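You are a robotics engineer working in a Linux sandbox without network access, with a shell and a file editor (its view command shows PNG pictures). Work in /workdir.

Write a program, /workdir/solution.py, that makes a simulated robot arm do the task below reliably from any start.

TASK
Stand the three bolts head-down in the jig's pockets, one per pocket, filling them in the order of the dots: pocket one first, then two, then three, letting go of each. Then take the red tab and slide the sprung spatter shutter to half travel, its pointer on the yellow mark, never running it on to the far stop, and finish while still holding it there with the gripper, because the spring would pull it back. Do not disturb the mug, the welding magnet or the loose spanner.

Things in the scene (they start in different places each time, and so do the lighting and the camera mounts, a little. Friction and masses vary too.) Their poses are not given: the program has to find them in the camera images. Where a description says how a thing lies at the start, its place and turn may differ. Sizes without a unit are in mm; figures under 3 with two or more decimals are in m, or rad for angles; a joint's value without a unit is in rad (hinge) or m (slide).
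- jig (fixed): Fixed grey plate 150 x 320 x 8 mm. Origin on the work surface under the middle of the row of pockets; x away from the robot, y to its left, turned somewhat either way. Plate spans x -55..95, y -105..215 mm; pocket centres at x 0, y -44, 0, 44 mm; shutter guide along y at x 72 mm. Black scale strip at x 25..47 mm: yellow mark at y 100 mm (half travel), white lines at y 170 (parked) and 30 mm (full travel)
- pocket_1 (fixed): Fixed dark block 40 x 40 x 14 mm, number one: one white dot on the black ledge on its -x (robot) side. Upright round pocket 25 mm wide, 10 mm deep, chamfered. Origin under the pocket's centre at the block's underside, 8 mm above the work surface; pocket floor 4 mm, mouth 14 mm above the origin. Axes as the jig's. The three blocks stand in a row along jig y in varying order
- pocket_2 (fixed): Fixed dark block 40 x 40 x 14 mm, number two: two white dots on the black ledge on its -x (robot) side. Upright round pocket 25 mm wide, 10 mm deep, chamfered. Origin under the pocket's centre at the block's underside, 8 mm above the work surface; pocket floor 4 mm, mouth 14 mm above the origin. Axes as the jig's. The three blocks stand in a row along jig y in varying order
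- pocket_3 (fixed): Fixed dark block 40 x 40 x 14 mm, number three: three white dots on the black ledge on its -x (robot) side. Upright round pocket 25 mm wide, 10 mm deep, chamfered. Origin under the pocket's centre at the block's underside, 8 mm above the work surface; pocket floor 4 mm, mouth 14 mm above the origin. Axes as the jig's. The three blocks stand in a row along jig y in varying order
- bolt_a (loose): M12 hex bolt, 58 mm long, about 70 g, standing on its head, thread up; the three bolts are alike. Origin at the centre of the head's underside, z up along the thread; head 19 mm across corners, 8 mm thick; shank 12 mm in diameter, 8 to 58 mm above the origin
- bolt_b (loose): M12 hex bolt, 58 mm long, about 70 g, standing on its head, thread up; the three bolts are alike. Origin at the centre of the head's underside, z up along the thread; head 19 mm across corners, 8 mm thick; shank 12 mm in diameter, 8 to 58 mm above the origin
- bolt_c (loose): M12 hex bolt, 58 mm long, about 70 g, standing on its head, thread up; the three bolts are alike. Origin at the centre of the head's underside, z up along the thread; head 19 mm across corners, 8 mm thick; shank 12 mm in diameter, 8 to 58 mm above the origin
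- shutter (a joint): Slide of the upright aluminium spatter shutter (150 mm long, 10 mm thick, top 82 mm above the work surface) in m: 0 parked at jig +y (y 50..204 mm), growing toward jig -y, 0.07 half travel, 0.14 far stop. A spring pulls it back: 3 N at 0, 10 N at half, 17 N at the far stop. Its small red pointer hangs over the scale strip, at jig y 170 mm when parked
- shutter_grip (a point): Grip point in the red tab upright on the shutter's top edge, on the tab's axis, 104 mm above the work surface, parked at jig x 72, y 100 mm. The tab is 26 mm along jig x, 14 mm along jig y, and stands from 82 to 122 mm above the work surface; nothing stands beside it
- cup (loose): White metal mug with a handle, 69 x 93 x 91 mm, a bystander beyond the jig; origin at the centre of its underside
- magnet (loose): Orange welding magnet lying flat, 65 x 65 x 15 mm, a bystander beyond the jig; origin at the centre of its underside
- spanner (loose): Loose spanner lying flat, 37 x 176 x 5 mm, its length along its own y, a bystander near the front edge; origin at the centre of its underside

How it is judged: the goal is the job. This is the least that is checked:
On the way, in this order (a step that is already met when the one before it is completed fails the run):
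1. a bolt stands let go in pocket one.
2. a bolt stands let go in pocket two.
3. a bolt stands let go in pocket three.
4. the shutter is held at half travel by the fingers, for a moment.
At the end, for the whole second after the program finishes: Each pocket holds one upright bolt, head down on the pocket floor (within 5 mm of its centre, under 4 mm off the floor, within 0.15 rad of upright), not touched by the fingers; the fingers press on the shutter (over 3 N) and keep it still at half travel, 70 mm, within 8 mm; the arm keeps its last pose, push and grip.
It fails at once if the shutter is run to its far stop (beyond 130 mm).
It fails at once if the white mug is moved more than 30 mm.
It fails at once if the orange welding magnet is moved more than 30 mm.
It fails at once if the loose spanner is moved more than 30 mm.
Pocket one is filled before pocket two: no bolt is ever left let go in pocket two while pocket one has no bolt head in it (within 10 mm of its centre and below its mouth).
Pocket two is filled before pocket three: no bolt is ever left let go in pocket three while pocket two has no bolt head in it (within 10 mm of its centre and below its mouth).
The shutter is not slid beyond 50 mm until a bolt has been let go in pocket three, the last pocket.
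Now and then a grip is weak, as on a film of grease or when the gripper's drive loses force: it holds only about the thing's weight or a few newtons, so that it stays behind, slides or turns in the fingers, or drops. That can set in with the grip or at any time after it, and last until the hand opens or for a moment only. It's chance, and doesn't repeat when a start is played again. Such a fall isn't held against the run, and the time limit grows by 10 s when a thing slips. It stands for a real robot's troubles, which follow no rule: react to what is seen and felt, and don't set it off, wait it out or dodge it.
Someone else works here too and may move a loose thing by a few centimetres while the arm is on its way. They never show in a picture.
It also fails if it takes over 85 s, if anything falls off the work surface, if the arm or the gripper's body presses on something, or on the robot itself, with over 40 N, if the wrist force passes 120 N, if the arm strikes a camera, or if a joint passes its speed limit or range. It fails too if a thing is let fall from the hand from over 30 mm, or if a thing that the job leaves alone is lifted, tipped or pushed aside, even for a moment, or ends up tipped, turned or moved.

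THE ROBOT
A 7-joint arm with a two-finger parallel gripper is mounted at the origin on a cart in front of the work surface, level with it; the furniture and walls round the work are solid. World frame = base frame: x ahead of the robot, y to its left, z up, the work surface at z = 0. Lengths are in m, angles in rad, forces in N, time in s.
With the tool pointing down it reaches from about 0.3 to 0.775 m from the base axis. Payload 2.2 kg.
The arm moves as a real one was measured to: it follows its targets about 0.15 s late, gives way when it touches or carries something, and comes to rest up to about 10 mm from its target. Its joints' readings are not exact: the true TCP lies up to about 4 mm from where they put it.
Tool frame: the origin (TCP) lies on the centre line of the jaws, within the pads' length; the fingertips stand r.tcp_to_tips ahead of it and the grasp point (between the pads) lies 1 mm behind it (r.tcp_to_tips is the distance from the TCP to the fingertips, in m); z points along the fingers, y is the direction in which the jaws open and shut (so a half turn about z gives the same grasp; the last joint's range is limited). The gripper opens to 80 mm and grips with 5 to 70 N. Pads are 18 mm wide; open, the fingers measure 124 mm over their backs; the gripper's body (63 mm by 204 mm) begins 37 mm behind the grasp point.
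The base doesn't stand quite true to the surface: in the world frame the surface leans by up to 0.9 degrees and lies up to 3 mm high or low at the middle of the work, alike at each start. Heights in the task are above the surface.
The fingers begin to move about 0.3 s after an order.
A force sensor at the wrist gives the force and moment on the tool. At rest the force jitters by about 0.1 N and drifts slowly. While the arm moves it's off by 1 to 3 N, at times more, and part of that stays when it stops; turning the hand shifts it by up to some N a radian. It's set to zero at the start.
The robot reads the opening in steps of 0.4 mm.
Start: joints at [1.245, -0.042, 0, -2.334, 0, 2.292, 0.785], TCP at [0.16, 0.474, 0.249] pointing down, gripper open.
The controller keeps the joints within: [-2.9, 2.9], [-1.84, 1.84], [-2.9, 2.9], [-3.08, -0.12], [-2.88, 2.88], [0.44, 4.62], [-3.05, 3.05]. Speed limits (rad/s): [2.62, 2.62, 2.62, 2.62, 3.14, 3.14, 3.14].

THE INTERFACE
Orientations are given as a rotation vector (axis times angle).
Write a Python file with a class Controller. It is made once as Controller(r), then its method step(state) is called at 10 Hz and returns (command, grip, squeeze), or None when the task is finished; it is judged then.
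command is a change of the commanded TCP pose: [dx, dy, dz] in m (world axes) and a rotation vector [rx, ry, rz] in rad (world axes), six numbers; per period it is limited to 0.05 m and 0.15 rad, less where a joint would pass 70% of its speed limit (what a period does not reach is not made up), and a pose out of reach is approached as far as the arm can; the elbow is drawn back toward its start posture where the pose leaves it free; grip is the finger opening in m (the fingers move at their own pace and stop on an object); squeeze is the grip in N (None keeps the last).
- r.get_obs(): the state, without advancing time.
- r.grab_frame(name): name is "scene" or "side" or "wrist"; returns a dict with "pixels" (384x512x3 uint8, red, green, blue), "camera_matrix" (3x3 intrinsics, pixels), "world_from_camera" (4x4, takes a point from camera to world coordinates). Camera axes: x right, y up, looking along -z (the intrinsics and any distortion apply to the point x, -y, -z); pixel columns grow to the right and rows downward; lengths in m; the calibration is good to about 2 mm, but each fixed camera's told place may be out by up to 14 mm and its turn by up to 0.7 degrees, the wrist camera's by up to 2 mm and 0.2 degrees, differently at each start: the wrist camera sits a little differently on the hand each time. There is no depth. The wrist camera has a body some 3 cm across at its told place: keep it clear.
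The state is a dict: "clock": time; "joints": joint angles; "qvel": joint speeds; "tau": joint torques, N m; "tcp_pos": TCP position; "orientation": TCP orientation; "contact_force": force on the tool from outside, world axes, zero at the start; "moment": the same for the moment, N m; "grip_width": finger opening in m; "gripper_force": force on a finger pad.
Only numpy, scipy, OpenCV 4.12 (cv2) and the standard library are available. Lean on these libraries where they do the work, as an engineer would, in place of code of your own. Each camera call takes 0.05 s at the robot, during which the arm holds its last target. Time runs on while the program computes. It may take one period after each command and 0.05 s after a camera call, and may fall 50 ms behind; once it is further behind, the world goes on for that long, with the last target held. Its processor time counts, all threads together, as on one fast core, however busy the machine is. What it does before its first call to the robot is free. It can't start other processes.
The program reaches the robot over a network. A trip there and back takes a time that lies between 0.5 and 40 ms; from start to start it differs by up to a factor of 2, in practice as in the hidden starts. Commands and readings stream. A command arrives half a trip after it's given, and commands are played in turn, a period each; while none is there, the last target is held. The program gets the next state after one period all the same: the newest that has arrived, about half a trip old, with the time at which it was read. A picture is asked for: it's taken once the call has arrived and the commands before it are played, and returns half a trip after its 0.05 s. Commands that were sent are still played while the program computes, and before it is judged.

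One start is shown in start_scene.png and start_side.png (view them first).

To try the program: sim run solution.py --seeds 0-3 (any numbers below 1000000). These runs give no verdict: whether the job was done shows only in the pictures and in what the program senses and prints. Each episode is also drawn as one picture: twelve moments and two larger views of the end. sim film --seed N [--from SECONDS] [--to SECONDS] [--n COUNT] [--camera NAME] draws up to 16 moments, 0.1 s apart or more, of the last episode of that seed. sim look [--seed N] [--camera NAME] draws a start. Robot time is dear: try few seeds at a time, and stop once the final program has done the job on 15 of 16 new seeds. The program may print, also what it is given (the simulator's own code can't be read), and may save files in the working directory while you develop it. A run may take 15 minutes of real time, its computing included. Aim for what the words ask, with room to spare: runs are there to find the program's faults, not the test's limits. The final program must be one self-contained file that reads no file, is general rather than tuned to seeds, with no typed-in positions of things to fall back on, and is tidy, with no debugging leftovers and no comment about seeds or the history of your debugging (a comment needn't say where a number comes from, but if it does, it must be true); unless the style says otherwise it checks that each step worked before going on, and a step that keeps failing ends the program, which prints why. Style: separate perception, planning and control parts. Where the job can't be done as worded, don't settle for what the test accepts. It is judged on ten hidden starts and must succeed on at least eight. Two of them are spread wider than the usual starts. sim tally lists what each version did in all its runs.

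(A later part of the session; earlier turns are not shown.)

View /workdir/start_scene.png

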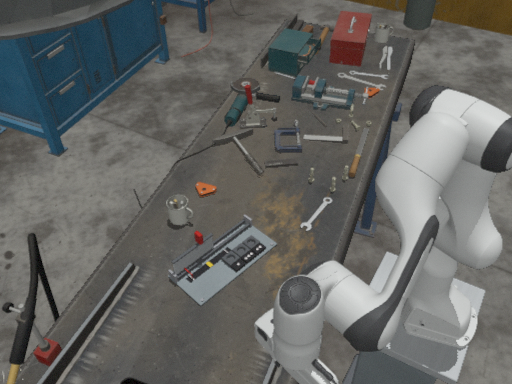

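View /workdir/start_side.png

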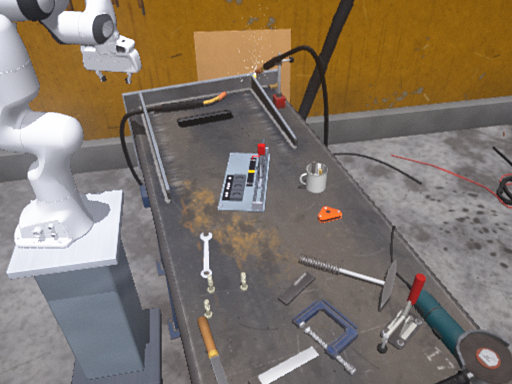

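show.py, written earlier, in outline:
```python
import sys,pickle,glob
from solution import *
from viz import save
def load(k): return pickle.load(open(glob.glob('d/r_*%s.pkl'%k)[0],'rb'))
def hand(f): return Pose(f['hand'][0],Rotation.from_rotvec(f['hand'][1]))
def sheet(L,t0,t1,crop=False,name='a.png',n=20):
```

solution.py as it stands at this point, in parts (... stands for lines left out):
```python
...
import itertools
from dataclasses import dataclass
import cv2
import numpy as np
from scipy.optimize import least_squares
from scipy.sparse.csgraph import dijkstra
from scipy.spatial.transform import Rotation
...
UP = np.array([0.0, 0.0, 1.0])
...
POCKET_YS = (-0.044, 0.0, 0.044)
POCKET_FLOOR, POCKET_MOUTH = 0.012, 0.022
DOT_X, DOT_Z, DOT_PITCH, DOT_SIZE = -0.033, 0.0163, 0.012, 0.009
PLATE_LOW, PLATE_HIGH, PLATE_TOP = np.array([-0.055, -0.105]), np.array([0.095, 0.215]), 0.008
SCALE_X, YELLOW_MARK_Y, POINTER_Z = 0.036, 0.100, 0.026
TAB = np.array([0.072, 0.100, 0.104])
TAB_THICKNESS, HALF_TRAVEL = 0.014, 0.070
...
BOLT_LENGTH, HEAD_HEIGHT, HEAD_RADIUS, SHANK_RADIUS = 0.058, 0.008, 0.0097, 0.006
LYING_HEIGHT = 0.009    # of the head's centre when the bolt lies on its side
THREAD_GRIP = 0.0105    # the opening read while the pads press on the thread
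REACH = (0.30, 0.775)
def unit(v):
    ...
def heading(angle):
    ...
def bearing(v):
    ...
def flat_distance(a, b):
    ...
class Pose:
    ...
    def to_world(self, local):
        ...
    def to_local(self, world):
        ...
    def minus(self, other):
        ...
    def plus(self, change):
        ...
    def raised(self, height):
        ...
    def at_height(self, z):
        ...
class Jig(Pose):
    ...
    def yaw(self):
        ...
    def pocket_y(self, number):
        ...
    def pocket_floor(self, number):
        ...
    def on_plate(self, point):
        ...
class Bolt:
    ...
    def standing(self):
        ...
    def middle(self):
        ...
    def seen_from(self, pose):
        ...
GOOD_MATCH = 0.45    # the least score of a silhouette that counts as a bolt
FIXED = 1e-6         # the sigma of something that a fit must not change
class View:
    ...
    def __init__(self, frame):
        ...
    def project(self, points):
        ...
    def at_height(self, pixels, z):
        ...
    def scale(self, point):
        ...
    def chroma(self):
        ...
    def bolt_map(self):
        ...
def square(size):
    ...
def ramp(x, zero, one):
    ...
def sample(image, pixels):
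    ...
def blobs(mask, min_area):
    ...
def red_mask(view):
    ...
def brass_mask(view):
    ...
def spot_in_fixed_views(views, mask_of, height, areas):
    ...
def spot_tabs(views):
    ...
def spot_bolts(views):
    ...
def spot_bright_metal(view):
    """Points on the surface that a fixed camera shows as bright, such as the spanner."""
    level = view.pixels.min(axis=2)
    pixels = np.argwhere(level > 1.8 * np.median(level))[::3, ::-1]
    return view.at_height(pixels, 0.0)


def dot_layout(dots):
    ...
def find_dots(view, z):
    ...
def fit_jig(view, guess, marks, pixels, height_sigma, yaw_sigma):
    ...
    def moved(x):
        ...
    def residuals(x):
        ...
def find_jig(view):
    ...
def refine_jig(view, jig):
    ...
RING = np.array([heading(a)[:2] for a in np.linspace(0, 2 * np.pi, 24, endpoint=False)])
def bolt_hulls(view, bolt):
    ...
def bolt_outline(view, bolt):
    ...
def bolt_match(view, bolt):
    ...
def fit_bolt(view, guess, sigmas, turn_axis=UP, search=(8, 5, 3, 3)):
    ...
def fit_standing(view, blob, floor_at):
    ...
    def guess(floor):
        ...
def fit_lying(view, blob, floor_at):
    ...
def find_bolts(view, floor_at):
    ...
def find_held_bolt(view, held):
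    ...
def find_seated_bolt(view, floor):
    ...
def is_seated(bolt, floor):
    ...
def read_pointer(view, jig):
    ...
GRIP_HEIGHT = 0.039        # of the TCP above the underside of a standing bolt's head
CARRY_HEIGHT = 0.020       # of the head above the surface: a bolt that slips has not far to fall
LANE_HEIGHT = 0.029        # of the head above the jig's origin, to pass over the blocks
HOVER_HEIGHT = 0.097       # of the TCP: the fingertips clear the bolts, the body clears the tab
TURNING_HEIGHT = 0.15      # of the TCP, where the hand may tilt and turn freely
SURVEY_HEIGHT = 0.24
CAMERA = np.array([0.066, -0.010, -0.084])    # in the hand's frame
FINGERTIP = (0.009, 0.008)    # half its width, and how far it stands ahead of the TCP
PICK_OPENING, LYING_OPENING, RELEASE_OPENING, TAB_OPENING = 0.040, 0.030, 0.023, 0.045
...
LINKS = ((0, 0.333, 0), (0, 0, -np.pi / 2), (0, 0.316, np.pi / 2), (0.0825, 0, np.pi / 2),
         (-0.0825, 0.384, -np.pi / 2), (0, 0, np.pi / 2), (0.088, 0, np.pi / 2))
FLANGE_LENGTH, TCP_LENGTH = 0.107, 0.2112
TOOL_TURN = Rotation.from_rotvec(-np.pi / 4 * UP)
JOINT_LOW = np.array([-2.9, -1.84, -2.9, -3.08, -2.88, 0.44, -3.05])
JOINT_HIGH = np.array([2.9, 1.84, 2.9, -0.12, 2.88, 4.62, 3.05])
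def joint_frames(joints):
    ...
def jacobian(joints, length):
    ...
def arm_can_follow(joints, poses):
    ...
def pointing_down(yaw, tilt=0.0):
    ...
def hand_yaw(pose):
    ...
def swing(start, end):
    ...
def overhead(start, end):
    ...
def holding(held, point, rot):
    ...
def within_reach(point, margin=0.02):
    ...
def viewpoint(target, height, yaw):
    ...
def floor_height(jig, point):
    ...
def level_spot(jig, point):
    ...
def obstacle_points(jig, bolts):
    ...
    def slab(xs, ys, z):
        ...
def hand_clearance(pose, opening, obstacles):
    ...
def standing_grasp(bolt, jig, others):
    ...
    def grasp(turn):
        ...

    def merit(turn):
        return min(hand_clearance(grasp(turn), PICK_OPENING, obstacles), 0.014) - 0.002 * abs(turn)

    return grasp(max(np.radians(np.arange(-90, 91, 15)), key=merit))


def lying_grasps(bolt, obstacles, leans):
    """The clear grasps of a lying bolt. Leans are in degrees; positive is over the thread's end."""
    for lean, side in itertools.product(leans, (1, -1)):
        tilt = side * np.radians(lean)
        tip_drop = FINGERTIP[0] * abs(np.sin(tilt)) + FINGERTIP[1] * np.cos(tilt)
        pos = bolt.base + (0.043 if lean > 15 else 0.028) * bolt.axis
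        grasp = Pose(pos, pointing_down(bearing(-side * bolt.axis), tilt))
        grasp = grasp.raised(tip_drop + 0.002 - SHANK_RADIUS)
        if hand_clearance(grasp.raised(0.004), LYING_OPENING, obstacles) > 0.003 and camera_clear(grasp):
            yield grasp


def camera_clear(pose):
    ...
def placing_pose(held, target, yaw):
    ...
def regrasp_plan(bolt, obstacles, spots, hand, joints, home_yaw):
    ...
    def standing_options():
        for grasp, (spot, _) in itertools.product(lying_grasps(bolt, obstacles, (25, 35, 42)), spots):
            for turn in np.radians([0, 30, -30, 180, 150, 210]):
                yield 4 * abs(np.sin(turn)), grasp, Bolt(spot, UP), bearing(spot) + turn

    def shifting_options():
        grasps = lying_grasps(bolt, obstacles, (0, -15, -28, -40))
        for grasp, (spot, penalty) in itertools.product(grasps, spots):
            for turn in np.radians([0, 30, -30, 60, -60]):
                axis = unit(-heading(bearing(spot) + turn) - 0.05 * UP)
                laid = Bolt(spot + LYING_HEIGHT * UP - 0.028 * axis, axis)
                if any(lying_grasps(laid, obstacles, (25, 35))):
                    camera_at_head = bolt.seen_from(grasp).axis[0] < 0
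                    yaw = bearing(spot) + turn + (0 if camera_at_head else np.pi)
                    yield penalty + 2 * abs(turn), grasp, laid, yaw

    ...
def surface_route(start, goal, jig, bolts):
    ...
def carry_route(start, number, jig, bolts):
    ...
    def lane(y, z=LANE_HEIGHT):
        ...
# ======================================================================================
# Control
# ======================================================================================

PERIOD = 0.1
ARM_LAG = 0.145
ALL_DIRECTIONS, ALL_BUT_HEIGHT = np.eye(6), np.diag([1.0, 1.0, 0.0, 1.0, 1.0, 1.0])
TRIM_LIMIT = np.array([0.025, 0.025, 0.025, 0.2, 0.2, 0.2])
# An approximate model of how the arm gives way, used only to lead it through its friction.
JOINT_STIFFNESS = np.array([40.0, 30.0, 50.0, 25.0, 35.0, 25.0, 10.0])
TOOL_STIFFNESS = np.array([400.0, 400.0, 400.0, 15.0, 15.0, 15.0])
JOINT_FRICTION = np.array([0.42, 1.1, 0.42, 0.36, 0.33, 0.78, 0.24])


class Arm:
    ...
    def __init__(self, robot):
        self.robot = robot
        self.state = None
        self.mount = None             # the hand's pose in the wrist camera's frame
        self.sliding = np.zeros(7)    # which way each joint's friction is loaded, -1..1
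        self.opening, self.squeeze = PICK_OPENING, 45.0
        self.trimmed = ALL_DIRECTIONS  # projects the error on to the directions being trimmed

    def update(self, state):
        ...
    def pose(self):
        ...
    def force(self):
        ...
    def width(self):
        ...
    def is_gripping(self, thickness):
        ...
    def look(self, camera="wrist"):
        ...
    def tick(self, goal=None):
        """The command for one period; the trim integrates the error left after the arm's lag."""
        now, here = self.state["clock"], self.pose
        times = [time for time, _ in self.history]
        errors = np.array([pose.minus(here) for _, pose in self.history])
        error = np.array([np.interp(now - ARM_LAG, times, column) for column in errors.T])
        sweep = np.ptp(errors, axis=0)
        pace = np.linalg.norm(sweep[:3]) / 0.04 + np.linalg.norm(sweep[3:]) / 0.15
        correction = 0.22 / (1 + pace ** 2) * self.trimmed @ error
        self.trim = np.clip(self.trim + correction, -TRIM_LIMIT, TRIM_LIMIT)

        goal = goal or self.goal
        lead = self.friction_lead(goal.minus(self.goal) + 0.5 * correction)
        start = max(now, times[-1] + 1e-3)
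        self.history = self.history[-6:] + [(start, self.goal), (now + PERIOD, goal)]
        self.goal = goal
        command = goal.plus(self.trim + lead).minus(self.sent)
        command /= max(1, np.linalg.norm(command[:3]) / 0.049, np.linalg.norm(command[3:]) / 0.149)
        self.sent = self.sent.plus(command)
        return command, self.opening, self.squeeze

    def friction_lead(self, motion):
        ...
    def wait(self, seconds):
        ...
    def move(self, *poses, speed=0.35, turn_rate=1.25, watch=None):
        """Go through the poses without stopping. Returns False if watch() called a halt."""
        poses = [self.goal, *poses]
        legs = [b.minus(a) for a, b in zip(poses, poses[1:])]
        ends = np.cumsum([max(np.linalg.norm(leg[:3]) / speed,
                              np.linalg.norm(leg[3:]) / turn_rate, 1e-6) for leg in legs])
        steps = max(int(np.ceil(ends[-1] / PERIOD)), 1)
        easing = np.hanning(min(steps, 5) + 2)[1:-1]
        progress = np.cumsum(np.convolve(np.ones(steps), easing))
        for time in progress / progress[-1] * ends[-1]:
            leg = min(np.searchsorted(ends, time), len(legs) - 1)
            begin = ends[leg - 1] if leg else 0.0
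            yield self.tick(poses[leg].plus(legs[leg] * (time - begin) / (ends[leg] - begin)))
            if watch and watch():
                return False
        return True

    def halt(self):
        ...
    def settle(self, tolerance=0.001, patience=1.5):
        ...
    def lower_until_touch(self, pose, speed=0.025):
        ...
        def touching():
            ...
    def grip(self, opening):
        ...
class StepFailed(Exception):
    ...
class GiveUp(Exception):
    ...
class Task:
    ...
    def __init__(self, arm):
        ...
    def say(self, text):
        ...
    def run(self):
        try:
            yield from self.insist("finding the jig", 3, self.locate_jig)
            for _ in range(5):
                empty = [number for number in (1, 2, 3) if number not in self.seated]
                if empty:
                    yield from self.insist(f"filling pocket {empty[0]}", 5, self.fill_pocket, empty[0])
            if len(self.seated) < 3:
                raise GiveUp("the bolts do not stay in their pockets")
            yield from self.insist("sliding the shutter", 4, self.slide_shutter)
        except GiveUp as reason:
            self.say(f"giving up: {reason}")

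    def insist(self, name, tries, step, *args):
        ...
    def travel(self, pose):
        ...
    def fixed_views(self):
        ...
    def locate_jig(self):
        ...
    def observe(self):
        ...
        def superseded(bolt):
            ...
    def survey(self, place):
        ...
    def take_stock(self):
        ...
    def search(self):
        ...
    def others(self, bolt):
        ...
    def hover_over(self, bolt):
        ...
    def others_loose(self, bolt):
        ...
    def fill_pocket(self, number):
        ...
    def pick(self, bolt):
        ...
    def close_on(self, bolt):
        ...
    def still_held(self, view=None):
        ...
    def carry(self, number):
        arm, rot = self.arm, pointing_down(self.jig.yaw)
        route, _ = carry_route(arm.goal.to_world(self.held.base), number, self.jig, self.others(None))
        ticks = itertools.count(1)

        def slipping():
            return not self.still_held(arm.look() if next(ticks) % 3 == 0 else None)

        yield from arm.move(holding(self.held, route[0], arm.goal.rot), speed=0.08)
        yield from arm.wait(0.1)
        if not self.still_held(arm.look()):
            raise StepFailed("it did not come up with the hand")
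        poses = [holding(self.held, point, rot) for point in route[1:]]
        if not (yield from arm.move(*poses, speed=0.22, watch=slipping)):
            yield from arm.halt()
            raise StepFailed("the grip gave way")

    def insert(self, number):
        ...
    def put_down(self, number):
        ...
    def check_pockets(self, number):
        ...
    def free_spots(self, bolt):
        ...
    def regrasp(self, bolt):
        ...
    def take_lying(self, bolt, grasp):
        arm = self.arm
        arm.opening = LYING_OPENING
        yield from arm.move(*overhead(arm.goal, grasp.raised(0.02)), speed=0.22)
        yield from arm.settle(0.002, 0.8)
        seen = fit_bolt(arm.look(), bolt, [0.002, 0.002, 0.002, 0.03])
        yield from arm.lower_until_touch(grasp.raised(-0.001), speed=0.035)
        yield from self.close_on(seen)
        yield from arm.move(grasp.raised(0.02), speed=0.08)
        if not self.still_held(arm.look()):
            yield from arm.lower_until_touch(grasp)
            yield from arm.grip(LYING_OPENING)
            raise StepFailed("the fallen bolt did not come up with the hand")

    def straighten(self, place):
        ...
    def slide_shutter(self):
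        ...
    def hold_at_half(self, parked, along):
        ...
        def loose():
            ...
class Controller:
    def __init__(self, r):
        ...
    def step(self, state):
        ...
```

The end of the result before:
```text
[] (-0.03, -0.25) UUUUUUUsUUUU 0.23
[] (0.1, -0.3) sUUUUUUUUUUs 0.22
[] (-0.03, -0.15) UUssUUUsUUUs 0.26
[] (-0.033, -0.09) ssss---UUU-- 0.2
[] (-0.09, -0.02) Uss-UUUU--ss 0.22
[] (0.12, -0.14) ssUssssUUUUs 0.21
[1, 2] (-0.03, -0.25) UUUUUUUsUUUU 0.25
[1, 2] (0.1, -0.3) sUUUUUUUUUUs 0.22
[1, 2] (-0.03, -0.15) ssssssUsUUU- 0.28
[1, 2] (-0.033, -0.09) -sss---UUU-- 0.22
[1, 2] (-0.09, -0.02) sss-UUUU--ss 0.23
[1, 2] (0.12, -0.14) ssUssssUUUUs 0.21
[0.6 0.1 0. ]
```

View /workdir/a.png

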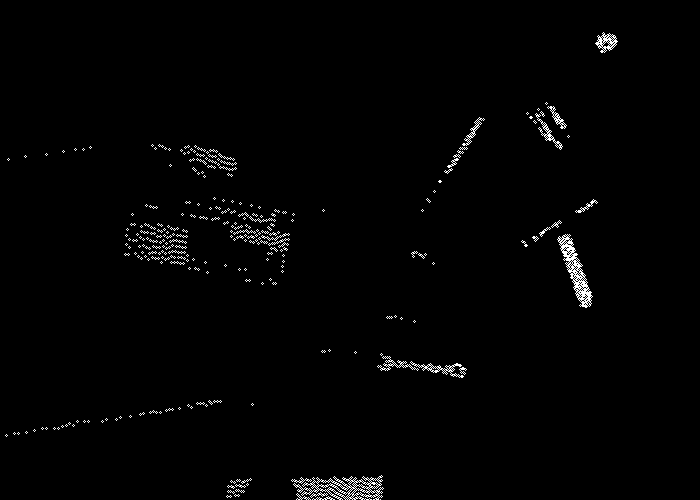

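```bash
cd /workdir; python3 - <<'E'
s=open('solution.py').read()
def rep(a,b):
    global s
    assert s.count(a)==1,(s.count(a),a)
    s=s.replace(a,b)
rep('''    pixels = np.argwhere(level > 1.8 * np.median(level))[::3, ::-1]
    return view.at_height(pixels, 0.0)''','''    patches = [blob[::3] for blob in blobs(level > 1.8 * np.median(level), 80)]
    return view.at_height(np.vstack([np.empty((0, 2)), *patches]), 0.0)''')
rep('''        for grasp, (spot, _) in itertools.product(lying_grasps(bolt, obstacles, (25, 35, 42)), spots):
''','''        grasps = lying_grasps(bolt, obstacles, (25, 35, 42))
        for grasp, (spot, penalty) in itertools.product(grasps, spots):
''')
rep("yield 4 * abs(np.sin(turn)), grasp","yield penalty + 4 * abs(np.sin(turn)), grasp")
open('solution.py','w').write(s)
E
mk(){ (cat solution.py hook.txt; echo "PLAN=$2"; cat inj.txt) > $1; }
mk ib.py '[("table",.05)]'
sim run ib.py --seeds 10-13
```

```text
seed 10: ran (64.67 s)
  peaks (forces smoothed over 0.04 s; joint_speed as a share of its limit): {'wrist_N': 12.72, 'joint_speed': 0.43}
  printed:
      2.6 s  finding the jig: done
      8.4 s  putting the bolt down: it did not come up with the hand
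     11.0 s  filling pocket 1: no bolt stands in the pocket yet
    INJECT 15.9 ('table', 0.05)
     16.0 s  putting the bolt down: the grip gave way
     18.8 s  filling pocket 1: no bolt stands in the pocket yet
     29.1 s  filling pocket 1: done
     41.8 s  filling pocket 2: done
     54.1 s  filling pocket 3: done
     63.4 s  shutter held at 70.1 mm
     63.4 s  sliding the shutter: done
    d/r_1799222736468978133.pkl
seed 11: ran (14.35 s)
  peaks (forces smoothed over 0.04 s; joint_speed as a share of its limit): {'wrist_N': 1.88, 'joint_speed': 0.25}
  printed:
      2.6 s  finding the jig: done
    INJECT 8.9 ('table', 0.05)
      9.6 s  putting the bolt down: the grip gave way
     12.6 s  filling pocket 1: no bolt stands in the pocket yet
     13.1 s  giving up: there is no room to take the fallen bolt
    d/r_1799222700701786251.pkl
seed 12: ran (80.03 s, 0.17 s of it while the program computed)
  peaks (forces smoothed over 0.04 s; joint_speed as a share of its limit): {'wrist_N': 10.5, 'joint_speed': 0.71}
  printed:
      2.2 s  finding the jig: done
    INJECT 8.6 ('table', 0.05)
      9.3 s  putting the bolt down: the grip gave way
     12.2 s  filling pocket 1: no bolt stands in the pocket yet
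     12.7 s  standing a fallen bolt up
     41.1 s  filling pocket 1: done
     55.9 s  filling pocket 2: done
     70.0 s  filling pocket 3: done
     78.7 s  shutter held at 71.1 mm
     78.7 s  sliding the shutter: done
    d/r_1799222747561901117.pkl
seed 13: ran (94.77 s, 0.33 s of it while the program computed)
  peaks (forces smoothed over 0.04 s; joint_speed as a share of its limit): {'wrist_N': 10.34, 'joint_speed': 0.64}; upsets: ['bolt_a was moved 32 mm at 3.6 s']
  printed:
      2.3 s  finding the jig: done
      8.1 s  putting the bolt down: it did not come up with the hand
     10.7 s  filling pocket 1: no bolt stands in the pocket yet
    INJECT 15.6 ('table', 0.05)
     16.3 s  putting the bolt down: the grip gave way
     19.1 s  filling pocket 1: no bolt stands in the pocket yet
     19.9 s  standing a fallen bolt up
     25.3 s  poor grip: 43 N at 6 mm
     26.8 s  poor grip: 41 N at 6 mm
     42.1 s  poor grip: 11 N at 11 mm
     51.0 s  filling pocket 1: done
     64.3 s  filling pocket 2: done
     68.3 s  poor grip: 11 N at 11 mm
     70.7 s  putting the bolt down: it did not come up with the hand
     73.5 s  filling pocket 3: no bolt stands in the pocket yet
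    d/r_1799222761548347841.pkl
     84.6 s  filling pocket 3: done
     93.4 s  shutter held at 69.2 mm
     93.4 s  sliding the shutter: done
    d/r_1799222761548347841.pkl
seed 10 drawn, picture: /workdir/pics/film_24_10.png
seed 11 drawn, picture: /workdir/pics/film_24_11.png
seed 12 drawn, picture: /workdir/pics/film_24_12.png
seed 13 drawn, picture: /workdir/pics/film_24_13.png
4 run
```

```bash
cd /workdir; python3 show.py 7841 19 42 b.png >/dev/null; python3 show.py 1117 12.5 33 t c.png | awk 'NR%4==0' | cut -c1-175; python3 show.py 6251 12 14; sim film --seed 12 --from 13 --to 30 --n 16 --camera side; python3 - <<'E'
from show import *
L=load('6251');v=View(L['fr'][-1]);j=find_jig(View(L['fr'][3]))
for b in find_bolts(v,lambda p:floor_height(j,p)): print(j.to_local(b.base)*1000,j.rot.inv().apply(b.axis)*100,b.score)
E
```

View /workdir/b.png

View /workdir/a.png

```text
13.11 [425.6  -1.2 123.3] [ -2.3   0.9 -20.7] [ 1.  -1.   2.4] [ 0.2 -2.5  1.9 -4.2 -5.5  0.4] [ 0.2  1.  -0.5] 40.1 0.0
13.51 [424.2  -0.1 150. ] [ 4.5  0.  -3.4] [   2.8   -9.5 -291.9] [ 0.3 -2.9  2.7 -4.6 -3.5  0.1] [ 0.8 -0.7  0.5] 30.2 0.0
13.91 [422.1   1.5 150. ] [-2.2 -2.6  4.8] [   1.5    2.2 -362.3] [ 0.3 -2.9  2.1 -4.7 -3.2  4.5] [-0.9  0.2  1. ] 29.9 0.0
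14.31 [420.    3.1 150. ] [-1.  -2.6  4.1] [   1.9    4.3 -359.8] [ 0.5 -2.7  1.8 -4.9 -3.4  9.2] [-1.2 -0.6  0.4] 29.9 0.0
14.71 [418.    4.7 150. ] [-0.5 -2.5  3.1] [  10.6    9.7 -352.7] [ 0.7 -2.6  1.5 -5.1 -3.9 13.6] [ 0.1  1.1 -0.3] 29.9 0.0
15.11 [416.2   6.1 150. ] [ 2.4 -4.2 -0. ] [ 170.3   83.7 -281. ] [ 0.7 -2.4  1.4 -5.5 -4.4 17.8] [-0.4 -0.4 -0.1] 29.9 0.0
15.51 [414.5   7.5 150. ] [ 0.3  0.  -1.6] [ 172.3   84.2 -262.3] [ 0.7 -2.5  1.5 -6.4 -5.3 19.8] [-0.5  0.6 -0.3] 29.9 0.0
15.91 [414.2   7.7  78.2] [-8.5  0.7 57.2] [23.2  4.7 -3.7] [ 1.1 -2.5  1.5 -8.3 -5.9 21.2] [-0.8  0.6  1.6] 29.9 0.0
16.31 [414.2   7.7  35.5] [-7.  -5.1 19.1] [-20.   16.9   6.3] [ 2.8 -1.5  0.2 -5.5 -8.5 20.1] [-0.6 -0.4  0.3] 29.9 0.0
16.71 [414.2   7.7  35.5] [ 1.5 -0.7 -5. ] [-4.3  6.7  7.8] [  3.4  -0.3   3.4   0.3 -16.9  14.9] [ 0.5 -1.   0.6] 29.9 0.0
17.11 [414.2   7.7  35.5] [2.2 0.2 2.7] [-2.7 -9.4  6.1] [  0.7  -0.5   3.7   2.3 -12.9   9.3] [ 0.1 -0.4  0.2] 29.9 0.0
17.57 [414.2   7.7  28.5] [-0.5 -0.   9.8] [-2.9 -7.   5.6] [ 0.9 -0.5  3.7  5.1 -6.4  3.9] [ 0.6 -0.   0.6] 29.9 0.0
17.97 [414.2   7.7  16. ] [-2.1 -0.1 11. ] [ 1.8  5.2 -5.8] [ 2.6 -0.6  3.7  4.4 -7.   5.1] [ 0.8 -0.5  1.6] 29.9 0.0
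18.37 [414.2   7.7  14.5] [-0.2 -0.6  1.9] [ 2.1  5.3 -4.3] [  3.4  -0.    3.7   2.9 -12.1   9.8] [ 0.3 -0.2  0.1] 29.9 0.0
18.77 [414.2   7.7  15.1] [0.7 0.5 1.2] [2.1 0.8 0.4] [  2.9  -0.2   2.5   0.9 -14.   10.7] [-0.  -0.3  0.4] 29.9 0.0
19.17 [414.2   7.7  15.1] [0.8 0.2 0.6] [ 0.2 -2.   0.7] [  2.1  -0.4   1.6  -0.  -12.7  10. ] [-0.7  0.   4.3] 8.7 45.0
19.62 [414.2   7.7  33.8] [  1.5   0.6 -15.7] [ 1.4 -5.8  1.6] [ 1.2 -0.7  1.6 -0.  -9.5  9.2] [ 0.2 -0.1 -0.9] 8.7 44.8
20.07 [414.2   7.7  59.1] [  0.8   2.4 -20.9] [  1.6 -11.3   8.7] [-0.2 -2.6  2.1 -3.  -1.6  2.9] [-0.   0.3 -0.2] 8.7 44.9
20.48 [414.2   7.7 144.4] [  7.7   1.8 -61. ] [ 6.9  3.4 -1.6] [-1.1 -3.2  3.5 -4.  -0.9  1.8] [ 1.   0.1 -0.4] 8.7 44.9
20.88 [431.6 -17.9 150. ] [-9.1 15.9  8.3] [-199.9 -109.9  235.9] [-2.  -3.3  3.5 -4.  -0.2  2. ] [-1.   0.6  1.7] 8.7 44.9
21.27 [450.2 -45.5 150. ] [-14.3  12.6   4.9] [-210.7 -114.4  276.8] [-1.8 -3.2  3.2 -2.1  0.3  0.3] [ 0.2 -1.  -0.6] 8.7 44.9
21.68 [474.1 -80.8 150. ] [-19.3  18.    3.7] [-41.1  -4.5 382.5] [-1.6 -2.9  3.   0.4  1.2 -2.5] [-0.2 -1.6 -0.1] 8.7 44.9
22.07 [ 492.7 -108.2  150. ] [-14.3  13.3   2.7] [-166.4  170.6  266.7] [-1.4 -2.8  2.9  2.   1.3 -6.6] [ 1.9  0.  -1.3] 8.7 44.9
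22.48 [ 506.9 -129.1  150. ] [-15.   15.3   3.2] [-187.6  260.6  222.8] [-1.1 -2.9  2.7  3.7 -0.6 -9.9] [ 0.8  0.3 -1.2] 8.7 44.9
22.88 [ 520.5 -149.2  146.6] [-24.6  18.4   2.2] [-245.7  338.5  254.9] [ -0.4  -3.2   2.6   8.   -6.4 -14.8] [ 0.8 -0.  -0.5] 8.7 44.9
23.27 [ 520.5 -149.2   68.6] [-15.4  10.3  50.9] [-72.  111.   98.2] [  1.1  -4.3   2.5  15.8 -18.8 -25.1] [-0.1  1.6  1.2] 8.7 44.9
23.68 [ 520.5 -149.2   59.5] [-8.2  6.7 -2.3] [-58.3  86.5  76.2] [  5.   -7.4   2.6  38.  -53.2 -55.7] [ 0.3 -0.5 -1.9] 8.7 44.9
24.07 [ 520.5 -149.2   59.5] [-0.3  2.5  1.6] [-35.6  39.1  32.3] [   7.3  -10.7    2.9   78.9 -103.9  -99.5] [ 0.5  1.  -0.8] 8.7 44.9
24.48 [ 520.5 -149.2   53.8] [-0.8  0.4  6.2] [-5.6  4.   0.9] [   8.   -12.1    2.9   91.9 -117.3 -108.7] [ 0.   0.7 -0.6] 8.7 44.9
24.88 [ 520.5 -149.2   42.3] [-1.3  0.1  9.9] [ 2.1 -4.1 -3.4] [   8.9  -12.1    2.9   91.5 -114.8 -106. ] [-0.4  1.1 -0.5] 8.7 44.9
25.27 [ 520.5 -149.2   44.3] [ 1.5 -0.7  1. ] [  0.3 -10.7  -0.8] [   8.8  -11.8    1.5   90.4 -109.6 -104.7] [-0.4  0.9  3.9] 8.7 44.9
25.68 [ 520.5 -149.2   44.3] [ 1.4 -0.6  1. ] [-2.5 -7.3 -0.6] [   7.5  -11.2   -1.7   91.8 -101.7 -104.2] [0.1 0.8 2.5] 8.7 44.8
26.07 [ 518.7 -149.6   45.4] [ 1.9 -0.1 -1.2] [-5.1  0.9 -1. ] [   7.1  -10.6   -1.8   95.8 -101.  -103.3] [-0.1  0.9 -0. ] 29.9 0.0
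26.48 [ 499.8 -154.5   57.3] [ 12.5  -0.1 -11. ] [ -4.3   5.4 -12.1] [   6.3   -9.7   -0.3   99.4 -103.   -99.3] [ 0.4  0.6 -0.2] 29.9 0.0
26.88 [ 499.8 -154.5  105.7] [  0.5  -0.8 -41.6] [-0.3 -4.  -6.3] [   5.7   -7.6    0.7  102.4 -103.3  -91.4] [ 0.7  0.3 -0.5] 29.9 0.0
27.27 [ 507.2 -152.4  150. ] [ 0.6 -3.8 -9. ] [  13.4 -274.6  107.1] [   4.7   -7.6    1.2  101.3 -101.3  -91.6] [2.  0.4 0.3] 29.9 0.0
27.68 [ 520.8 -148.6  150. ] [-16.9   5.    9.8] [ 100.6 -427.6  218.5] [  4.9  -7.8   0.6  98.5 -97.6 -95.6] [-0.5  1.   0.5] 29.9 0.0
28.07 [ 527.6 -146.7  150. ] [-12.4   0.1   6.1] [ 147.2 -402.2  195.2] [   5.6   -7.9    0.2   90.   -80.6 -106. ] [-0.1  0.6 -0.2] 29.9 0.0
28.48 [ 527.6 -146.7  100.2] [-14.5   3.9  34.3] [ 169. -261.  126.] [   9.    -9.1   -1.9   41.7    2.  -146.2] [-1.7 -0.1  1.4] 29.9 0.0
28.88 [ 527.6 -146.7  100.2] [-3.5  1.  -1.2] [ 120.  -166.9   79.3] [  13.9  -10.6   -1.4  -43.   118.4 -200. ] [0.3 0.9 0.3] 29.9 0.0
29.32 [ 527.6 -146.7  100.2] [-1.7  2.   3.1] [ 44.6 -35.2  38.7] [  15.4  -12.3   -3.9 -105.6  187.5 -200. ] [1.  0.8 0.2] 29.9 0.0
29.73 [ 527.8 -146.7   99.4] [-0.6 -1.4  0.2] [ 3.2  7.1 35. ] [  16.6  -11.8   -4.3 -119.7  189.9 -200. ] [-0.1  0.9  0.1] 40.1 0.0
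30.12 [ 531.6 -145.8   71.4] [-4.3 -1.7 22.6] [-8.4 11.  34.3] [  17.3  -10.3   -4.2 -114.7  180.9 -200. ] [-0.5  1.   0.9] 40.1 0.0
30.52 [ 531.6 -145.8   43.2] [-2.5 -0.5 12.7] [-13.2   9.4  38.6] [  18.7  -10.5   -4.6 -108.4  175.8 -200. ] [-0.6  0.7 -0. ] 40.1 0.0
30.93 [ 531.6 -145.8   42.4] [ 1.4 -1.  -1.9] [-8.6  1.4 36.4] [  18.7   -9.6   -2.8 -100.5  172.5 -200. ] [-0.2  0.2  0.3] 40.1 0.0
31.32 [ 531.6 -145.8   42.4] [ 2.9 -0.6 -0.1] [-2.7 -4.2 34. ] [  16.6   -9.1   -1.9  -96.   173.9 -200. ] [0.3 0.9 0.3] 40.1 0.0
31.77 [ 531.6 -145.8   42.4] [-0.2  0.5  1.8] [ 2.8 -4.2 31.6] [  15.8   -9.2   -3.5  -97.2  178.6 -200. ] [-0.   0.3  0.2] 40.1 0.0
32.17 [ 531.6 -145.8   42.4] [-0.6  0.9  1.5] [ 4.5 -2.5 29.1] [  16.1   -9.9   -4.9 -100.4  181.8 -200. ] [0.1 0.5 0.7] 14.4 0.0
32.63 [ 531.6 -145.8   55.7] [ -0.8   0.7 -11.9] [ 2.4 -0.2 28.9] [  16.8  -10.6   -5.9 -103.3  182.5 -200. ] [-0.1  1.  -0.1] 10.2 45.0
15 19.3 [-30.9  -0.6  27.7] [ 853.8   -4.3 -520.6] 0.65 8.7 44.9
picture: /workdir/pics/part_0_12.png
[-34.  -95.3  17.1] [-6.2 99.  12.5] 0.8197699189186096
```

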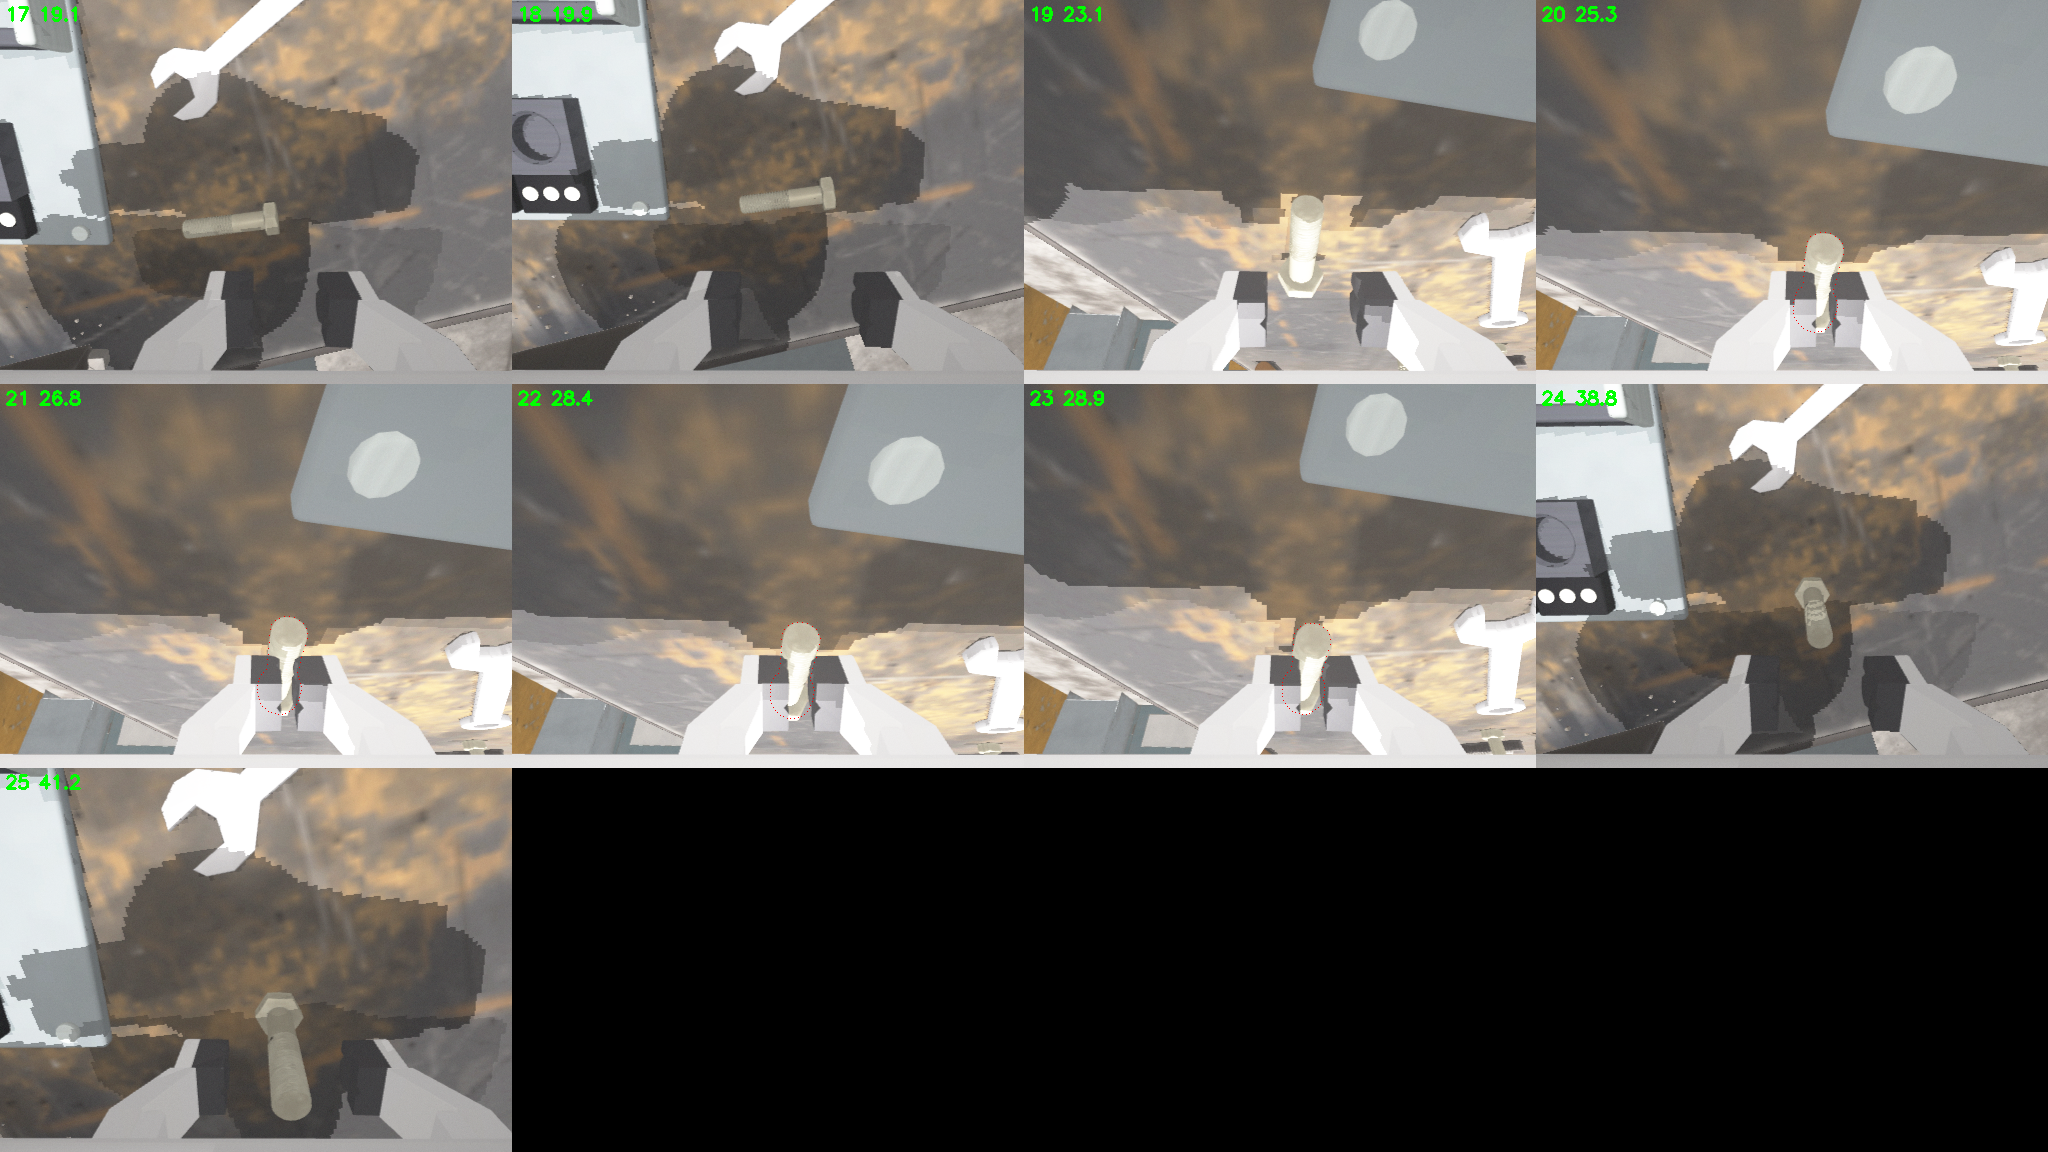

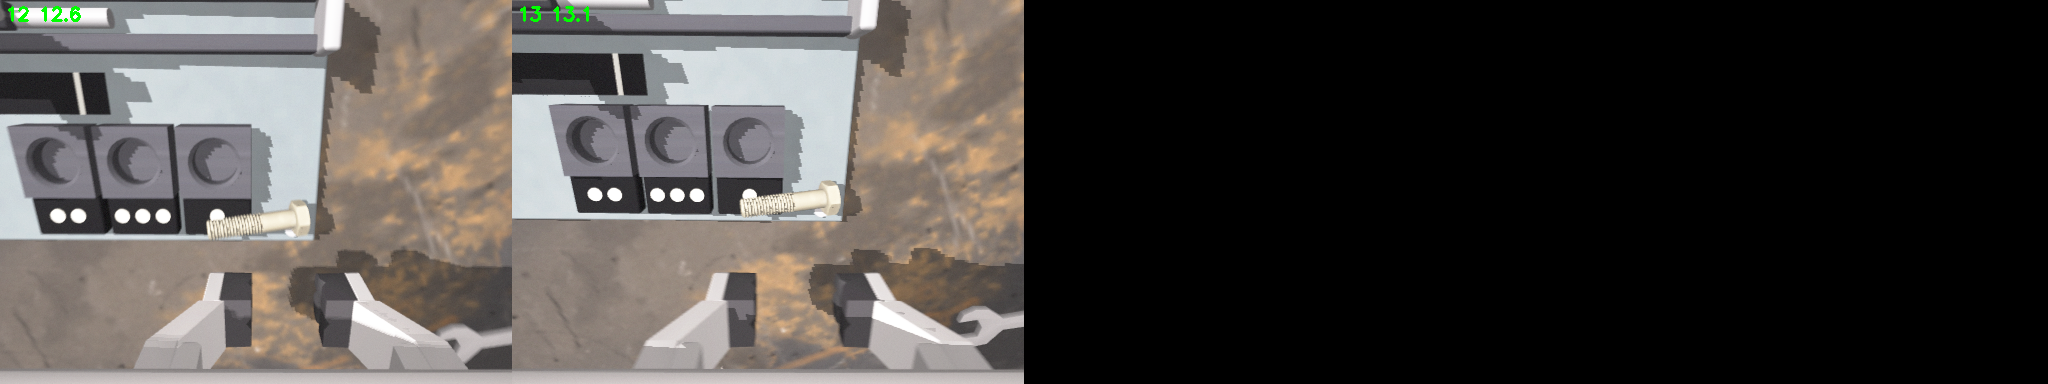

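```bash
cd /workdir; python3 - <<'E'
s=open('solution.py').read()
def rep(a,b):
    global s
    assert s.count(a)==1,(s.count(a),a)
    s=s.replace(a,b)
rep('''def lying_grasps(bolt, obstacles, leans):
    """The clear grasps of a lying bolt. Leans are in degrees; positive is over the thread's end."""
    for lean, side in itertools.product(leans, (1, -1)):''','''def lying_grasps(bolt, obstacles, leans, stations):
    """The clear grasps of a lying bolt, at the given distances from the underside of its head.

    Leans are in degrees; with a positive one the hand leans over the thread's end.
    """
    for lean, station, side in itertools.product(leans, stations, (1, -1)):''')
rep('''        pos = bolt.base + (0.043 if lean > 15 else 0.028) * bolt.axis
        grasp = Pose(pos, pointing_down(bearing(-side * bolt.axis), tilt))
        grasp = grasp.raised(tip_drop + 0.002 - SHANK_RADIUS)
        if hand_clearance(grasp.raised(0.004), LYING_OPENING, obstacles) > 0.003 and camera_clear(grasp):
            yield grasp''','''        pos = bolt.base + station * bolt.axis + (tip_drop - SHANK_RADIUS) * UP
        grasp = Pose(pos, pointing_down(bearing(-side * bolt.axis), tilt))
        room = hand_clearance(grasp.raised(0.005), LYING_OPENING, obstacles)
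        if room > 0.003 and camera_clear(grasp):
            yield grasp''')
rep("(25, 35, 42))","(25, 35, 42), [0.043])");rep("(0, -15, -28, -40))","(0, -20, -38), (0.028, 0.02))");rep("(25, 35))","(25, 35), [0.043])")
rep("grasp.raised(-0.001), speed=0.035","grasp.raised(-0.003), speed=0.035")
rep("TRIM_LIMIT = np.array([0.025, 0.025, 0.025, 0.2, 0.2, 0.2])","""TRIM_LIMIT = np.array([0.03, 0.03, 0.03, 0.4, 0.4, 0.4])
JOINT_STEP = 0.55 * PERIOD * np.array([2.62, 2.62, 2.62, 2.62, 3.14, 3.14, 3.14])""")
rep('''        command /= max(1, np.linalg.norm(command[:3]) / 0.049, np.linalg.norm(command[3:]) / 0.149)
''','''        # The robot drops what exceeds its limits; held back here instead, it is made up later.
        turns = np.linalg.pinv(jacobian(self.state["joints"], TCP_LENGTH)) @ command
        self.overload = max(np.linalg.norm(command[:3]) / 0.049, np.linalg.norm(command[3:]) / 0.149,
                            np.abs(turns / JOINT_STEP).max())
        command /= max(1, self.overload)
''')
rep('''            if watch and watch():
                return False
''','''            for _ in range(5):
                if self.overload > 1.5:
                    yield self.tick()
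            if watch and watch():
                return False
''')
rep('''        self.mount = None ''','''        self.overload = 0.0            # the last step asked for, as a share of what is allowed
        self.mount = None  ''')
rep('''        yield from arm.move(holding(self.held, route[0], arm.goal.rot), speed=0.08)
        yield from arm.wait(0.1)
        if not self.still_held(arm.look()):''','''        lifted = yield from arm.move(holding(self.held, route[0], arm.goal.rot), speed=0.08,
                                     watch=lambda: not self.still_held())
        yield from arm.wait(0.1)
        if not lifted or not self.still_held(arm.look()):''')
open('solution.py','w').write(s)
E
python3 - <<'E'
from show import *
T=[]
for fn in sorted(glob.glob('d/r_*'))[2:]:
    L=pickle.load(open(fn,'rb'));V=[View(f) for f in L['fr']];j=find_jig(V[3]) or find_jig(V[4])
    print(fn[-8:],j.pos*1000,round(j.yaw,2),[list((b[:2]*1000).round().astype(int).tolist()) for b in spot_bolts(V[1:3])],len(spot_tabs(V[1:3])))
    for f,v in zip(L['fr'][3:],V[3:]):
        if f['name']=='wrist' and f['hand'][0][2]>.2:
            B=find_bolts(v,lambda p:floor_height(j,p));print('    ',[((b.base*1000).round().tolist(),int(b.standing),round(b.score,2)) for b in B])
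            T.append((f['hand'][0][1],f,v))
T.sort(key=lambda t:t[0]);save('a.png',np.vstack([np.hstack([t[1]['pixels'] for t in T[:3]]),np.hstack([np.repeat((t[2].bolt_map*255).astype('u1')[...,None],3,2) for t in T[:3]])]))
E
```

View /workdir/a.png

```text
8144.pkl [502.7 -69.2   2.5] -0.24 [[646, -163], [486, -263], [571, -290], [526, -629], [454, -631], [416, -666]] 1
     [([488.0, -286.0, 3.0], 1, 0.93), ([647.0, -190.0, 2.0], 1, 0.93)]
     [([647.0, -189.0, 2.0], 1, 0.92), ([573.0, -317.0, 2.0], 1, 0.92), ([487.0, -287.0, 2.0], 1, 0.91)]
     [([663.0, -198.0, 3.0], 1, 0.93), ([572.0, -318.0, 2.0], 1, 0.93), ([501.0, -68.0, 13.0], 1, 0.81)]
2187.pkl [417.1 105.1   1.7] 0.05 [[541, -373], [546, -173], [494, -294], [763, 119], [779, 49]] 1
     []
     [([475.0, -270.0, 2.0], 1, 0.93), ([538.0, -168.0, 2.0], 1, 0.9), ([533.0, -370.0, 2.0], 1, 0.9)]
     [([475.0, -270.0, 2.0], 1, 0.95), ([533.0, -370.0, 2.0], 1, 0.94)]
     [([476.0, -269.0, 2.0], 1, 0.94), ([533.0, -370.0, 2.0], 1, 0.9)]
0887.pkl [577.1 142.5   3.7] -0.13 [[446, -208], [591, -191], [531, -221]] 1
     []
     [([591.0, -194.0, 4.0], 1, 0.96), ([532.0, -222.0, 4.0], 1, 0.91), ([448.0, -209.0, 3.0], 1, 0.85)]
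     [([531.0, -222.0, 4.0], 1, 0.96), ([448.0, -209.0, 3.0], 1, 0.85)]
2330.pkl [510.3  56.5   1.3] -0.24 [[519, -254], [561, -332], [571, -284]] 1
     []
     [([575.0, -287.0, 1.0], 1, 0.96), ([564.0, -342.0, 1.0], 1, 0.96), ([526.0, -251.0, 1.0], 1, 0.93)]
     [([575.0, -288.0, 1.0], 1, 0.96), ([564.0, -342.0, 1.0], 1, 0.95)]
5193.pkl [461.7  31.4   2.7] -0.16 [[463, -243], [612, -180], [506, -292], [441, -658], [405, -696]] 1
     []
     []
     [([468.0, -244.0, 3.0], 1, 0.95), ([515.0, -297.0, 3.0], 1, 0.93), ([628.0, -192.0, 2.0], 1, 0.92)]
     [([628.0, -192.0, 3.0], 1, 0.93), ([515.0, -297.0, 3.0], 1, 0.92), ([452.0, -12.0, 14.0], 1, 0.8)]
1713.pkl [473.7  37.1   2.6] -0.07 [[630, -174], [563, -441], [599, -274], [766, 171]] 1
     []
     [([583.0, -283.0, 3.0], 1, 0.97), ([549.0, -451.0, 2.0], 1, 0.94), ([614.0, -186.0, 3.0], 1, 0.91)]
     [([583.0, -283.0, 3.0], 1, 0.94), ([549.0, -451.0, 2.0], 1, 0.93)]
6162.pkl [600.8  94.7   3.4] -0.2 [[397, -113], [462, -237], [577, -282], [459, -663], [420, -698]] 1
     []
     [([581.0, -296.0, 3.0], 1, 0.9), ([469.0, -252.0, 3.0], 1, 0.88), ([404.0, -131.0, 3.0], 1, 0.86)]
     [([582.0, -297.0, 3.0], 1, 0.92), ([537.0, -56.0, 12.0], 0, 0.85)]
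8487.pkl [551.5  75.    3. ] -0.28 [[401, -276], [545, -317], [474, -146], [754, 122], [756, 24]] 1
     [([478.0, -150.0, 3.0], 1, 0.89)]
     [([545.0, -320.0, 3.0], 1, 0.93), ([476.0, -153.0, 3.0], 1, 0.91), ([404.0, -279.0, 3.0], 1, 0.91)]
     [([545.0, -320.0, 3.0], 1, 0.93), ([538.0, 33.0, 14.0], 1, 0.82), ([489.0, -8.0, 20.0], 0, 0.8)]
7194.pkl [452.8 105.7   2.5] 0.17 [[547, -290], [494, -224], [465, -360], [784, 114], [816, 22]] 1
     []
     [([538.0, -272.0, 3.0], 1, 0.95), ([485.0, -206.0, 3.0], 1, 0.93), ([457.0, -340.0, 2.0], 1, 0.93)]
     [([538.0, -273.0, 3.0], 1, 0.93), ([466.0, -327.0, 2.0], 1, 0.89)]
1569.pkl [480.   75.4   2.9] 0.17 [[642, -202], [525, -140], [441, -378], [764, 168], [458, -653], [418, -689], [783, 81]] 1
     []
     [([654.0, -217.0, 3.0], 1, 0.92), ([453.0, -391.0, 3.0], 1, 0.9), ([537.0, -155.0, 3.0], 1, 0.9)]
     [([654.0, -217.0, 3.0], 1, 0.93), ([453.0, -392.0, 3.0], 1, 0.92)]
6251.pkl [551.5  75.    3. ] -0.28 [[401, -276], [545, -317], [474, -146], [754, 122], [756, 24]] 1
     [([478.0, -150.0, 3.0], 1, 0.89)]
     [([545.0, -320.0, 3.0], 1, 0.93), ([476.0, -153.0, 3.0], 1, 0.91), ([404.0, -279.0, 3.0], 1, 0.91)]
8133.pkl [600.8  94.7   3.4] -0.2 [[397, -113], [462, -237], [577, -282], [459, -663], [420, -698]] 1
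     []
     [([581.0, -296.0, 3.0], 1, 0.9), ([469.0, -252.0, 3.0], 1, 0.88), ([404.0, -131.0, 3.0], 1, 0.86)]
     [([582.0, -297.0, 3.0], 1, 0.92), ([469.0, -254.0, 3.0], 1, 0.88)]
1117.pkl [467.  167.3   3.2] -0.19 [[521, -146], [613, -227], [604, -266], [807, 145]] 1
     []
     [([625.0, -208.0, 3.0], 1, 0.97), ([605.0, -280.0, 3.0], 1, 0.93), ([527.0, -146.0, 3.0], 1, 0.92)]
     [([604.0, -280.0, 3.0], 1, 0.95), ([624.0, -208.0, 3.0], 1, 0.95)]
7841.pkl [466.2 114.2   3. ] -0.14 [[492, -230], [373, -234], [619, -246]] 1
     []
     [([500.0, -232.0, 3.0], 1, 0.93), ([609.0, -272.0, 3.0], 1, 0.91), ([383.0, -237.0, 3.0], 1, 0.9)]
     [([609.0, -272.0, 3.0], 1, 0.95), ([501.0, -232.0, 3.0], 1, 0.92)]
```

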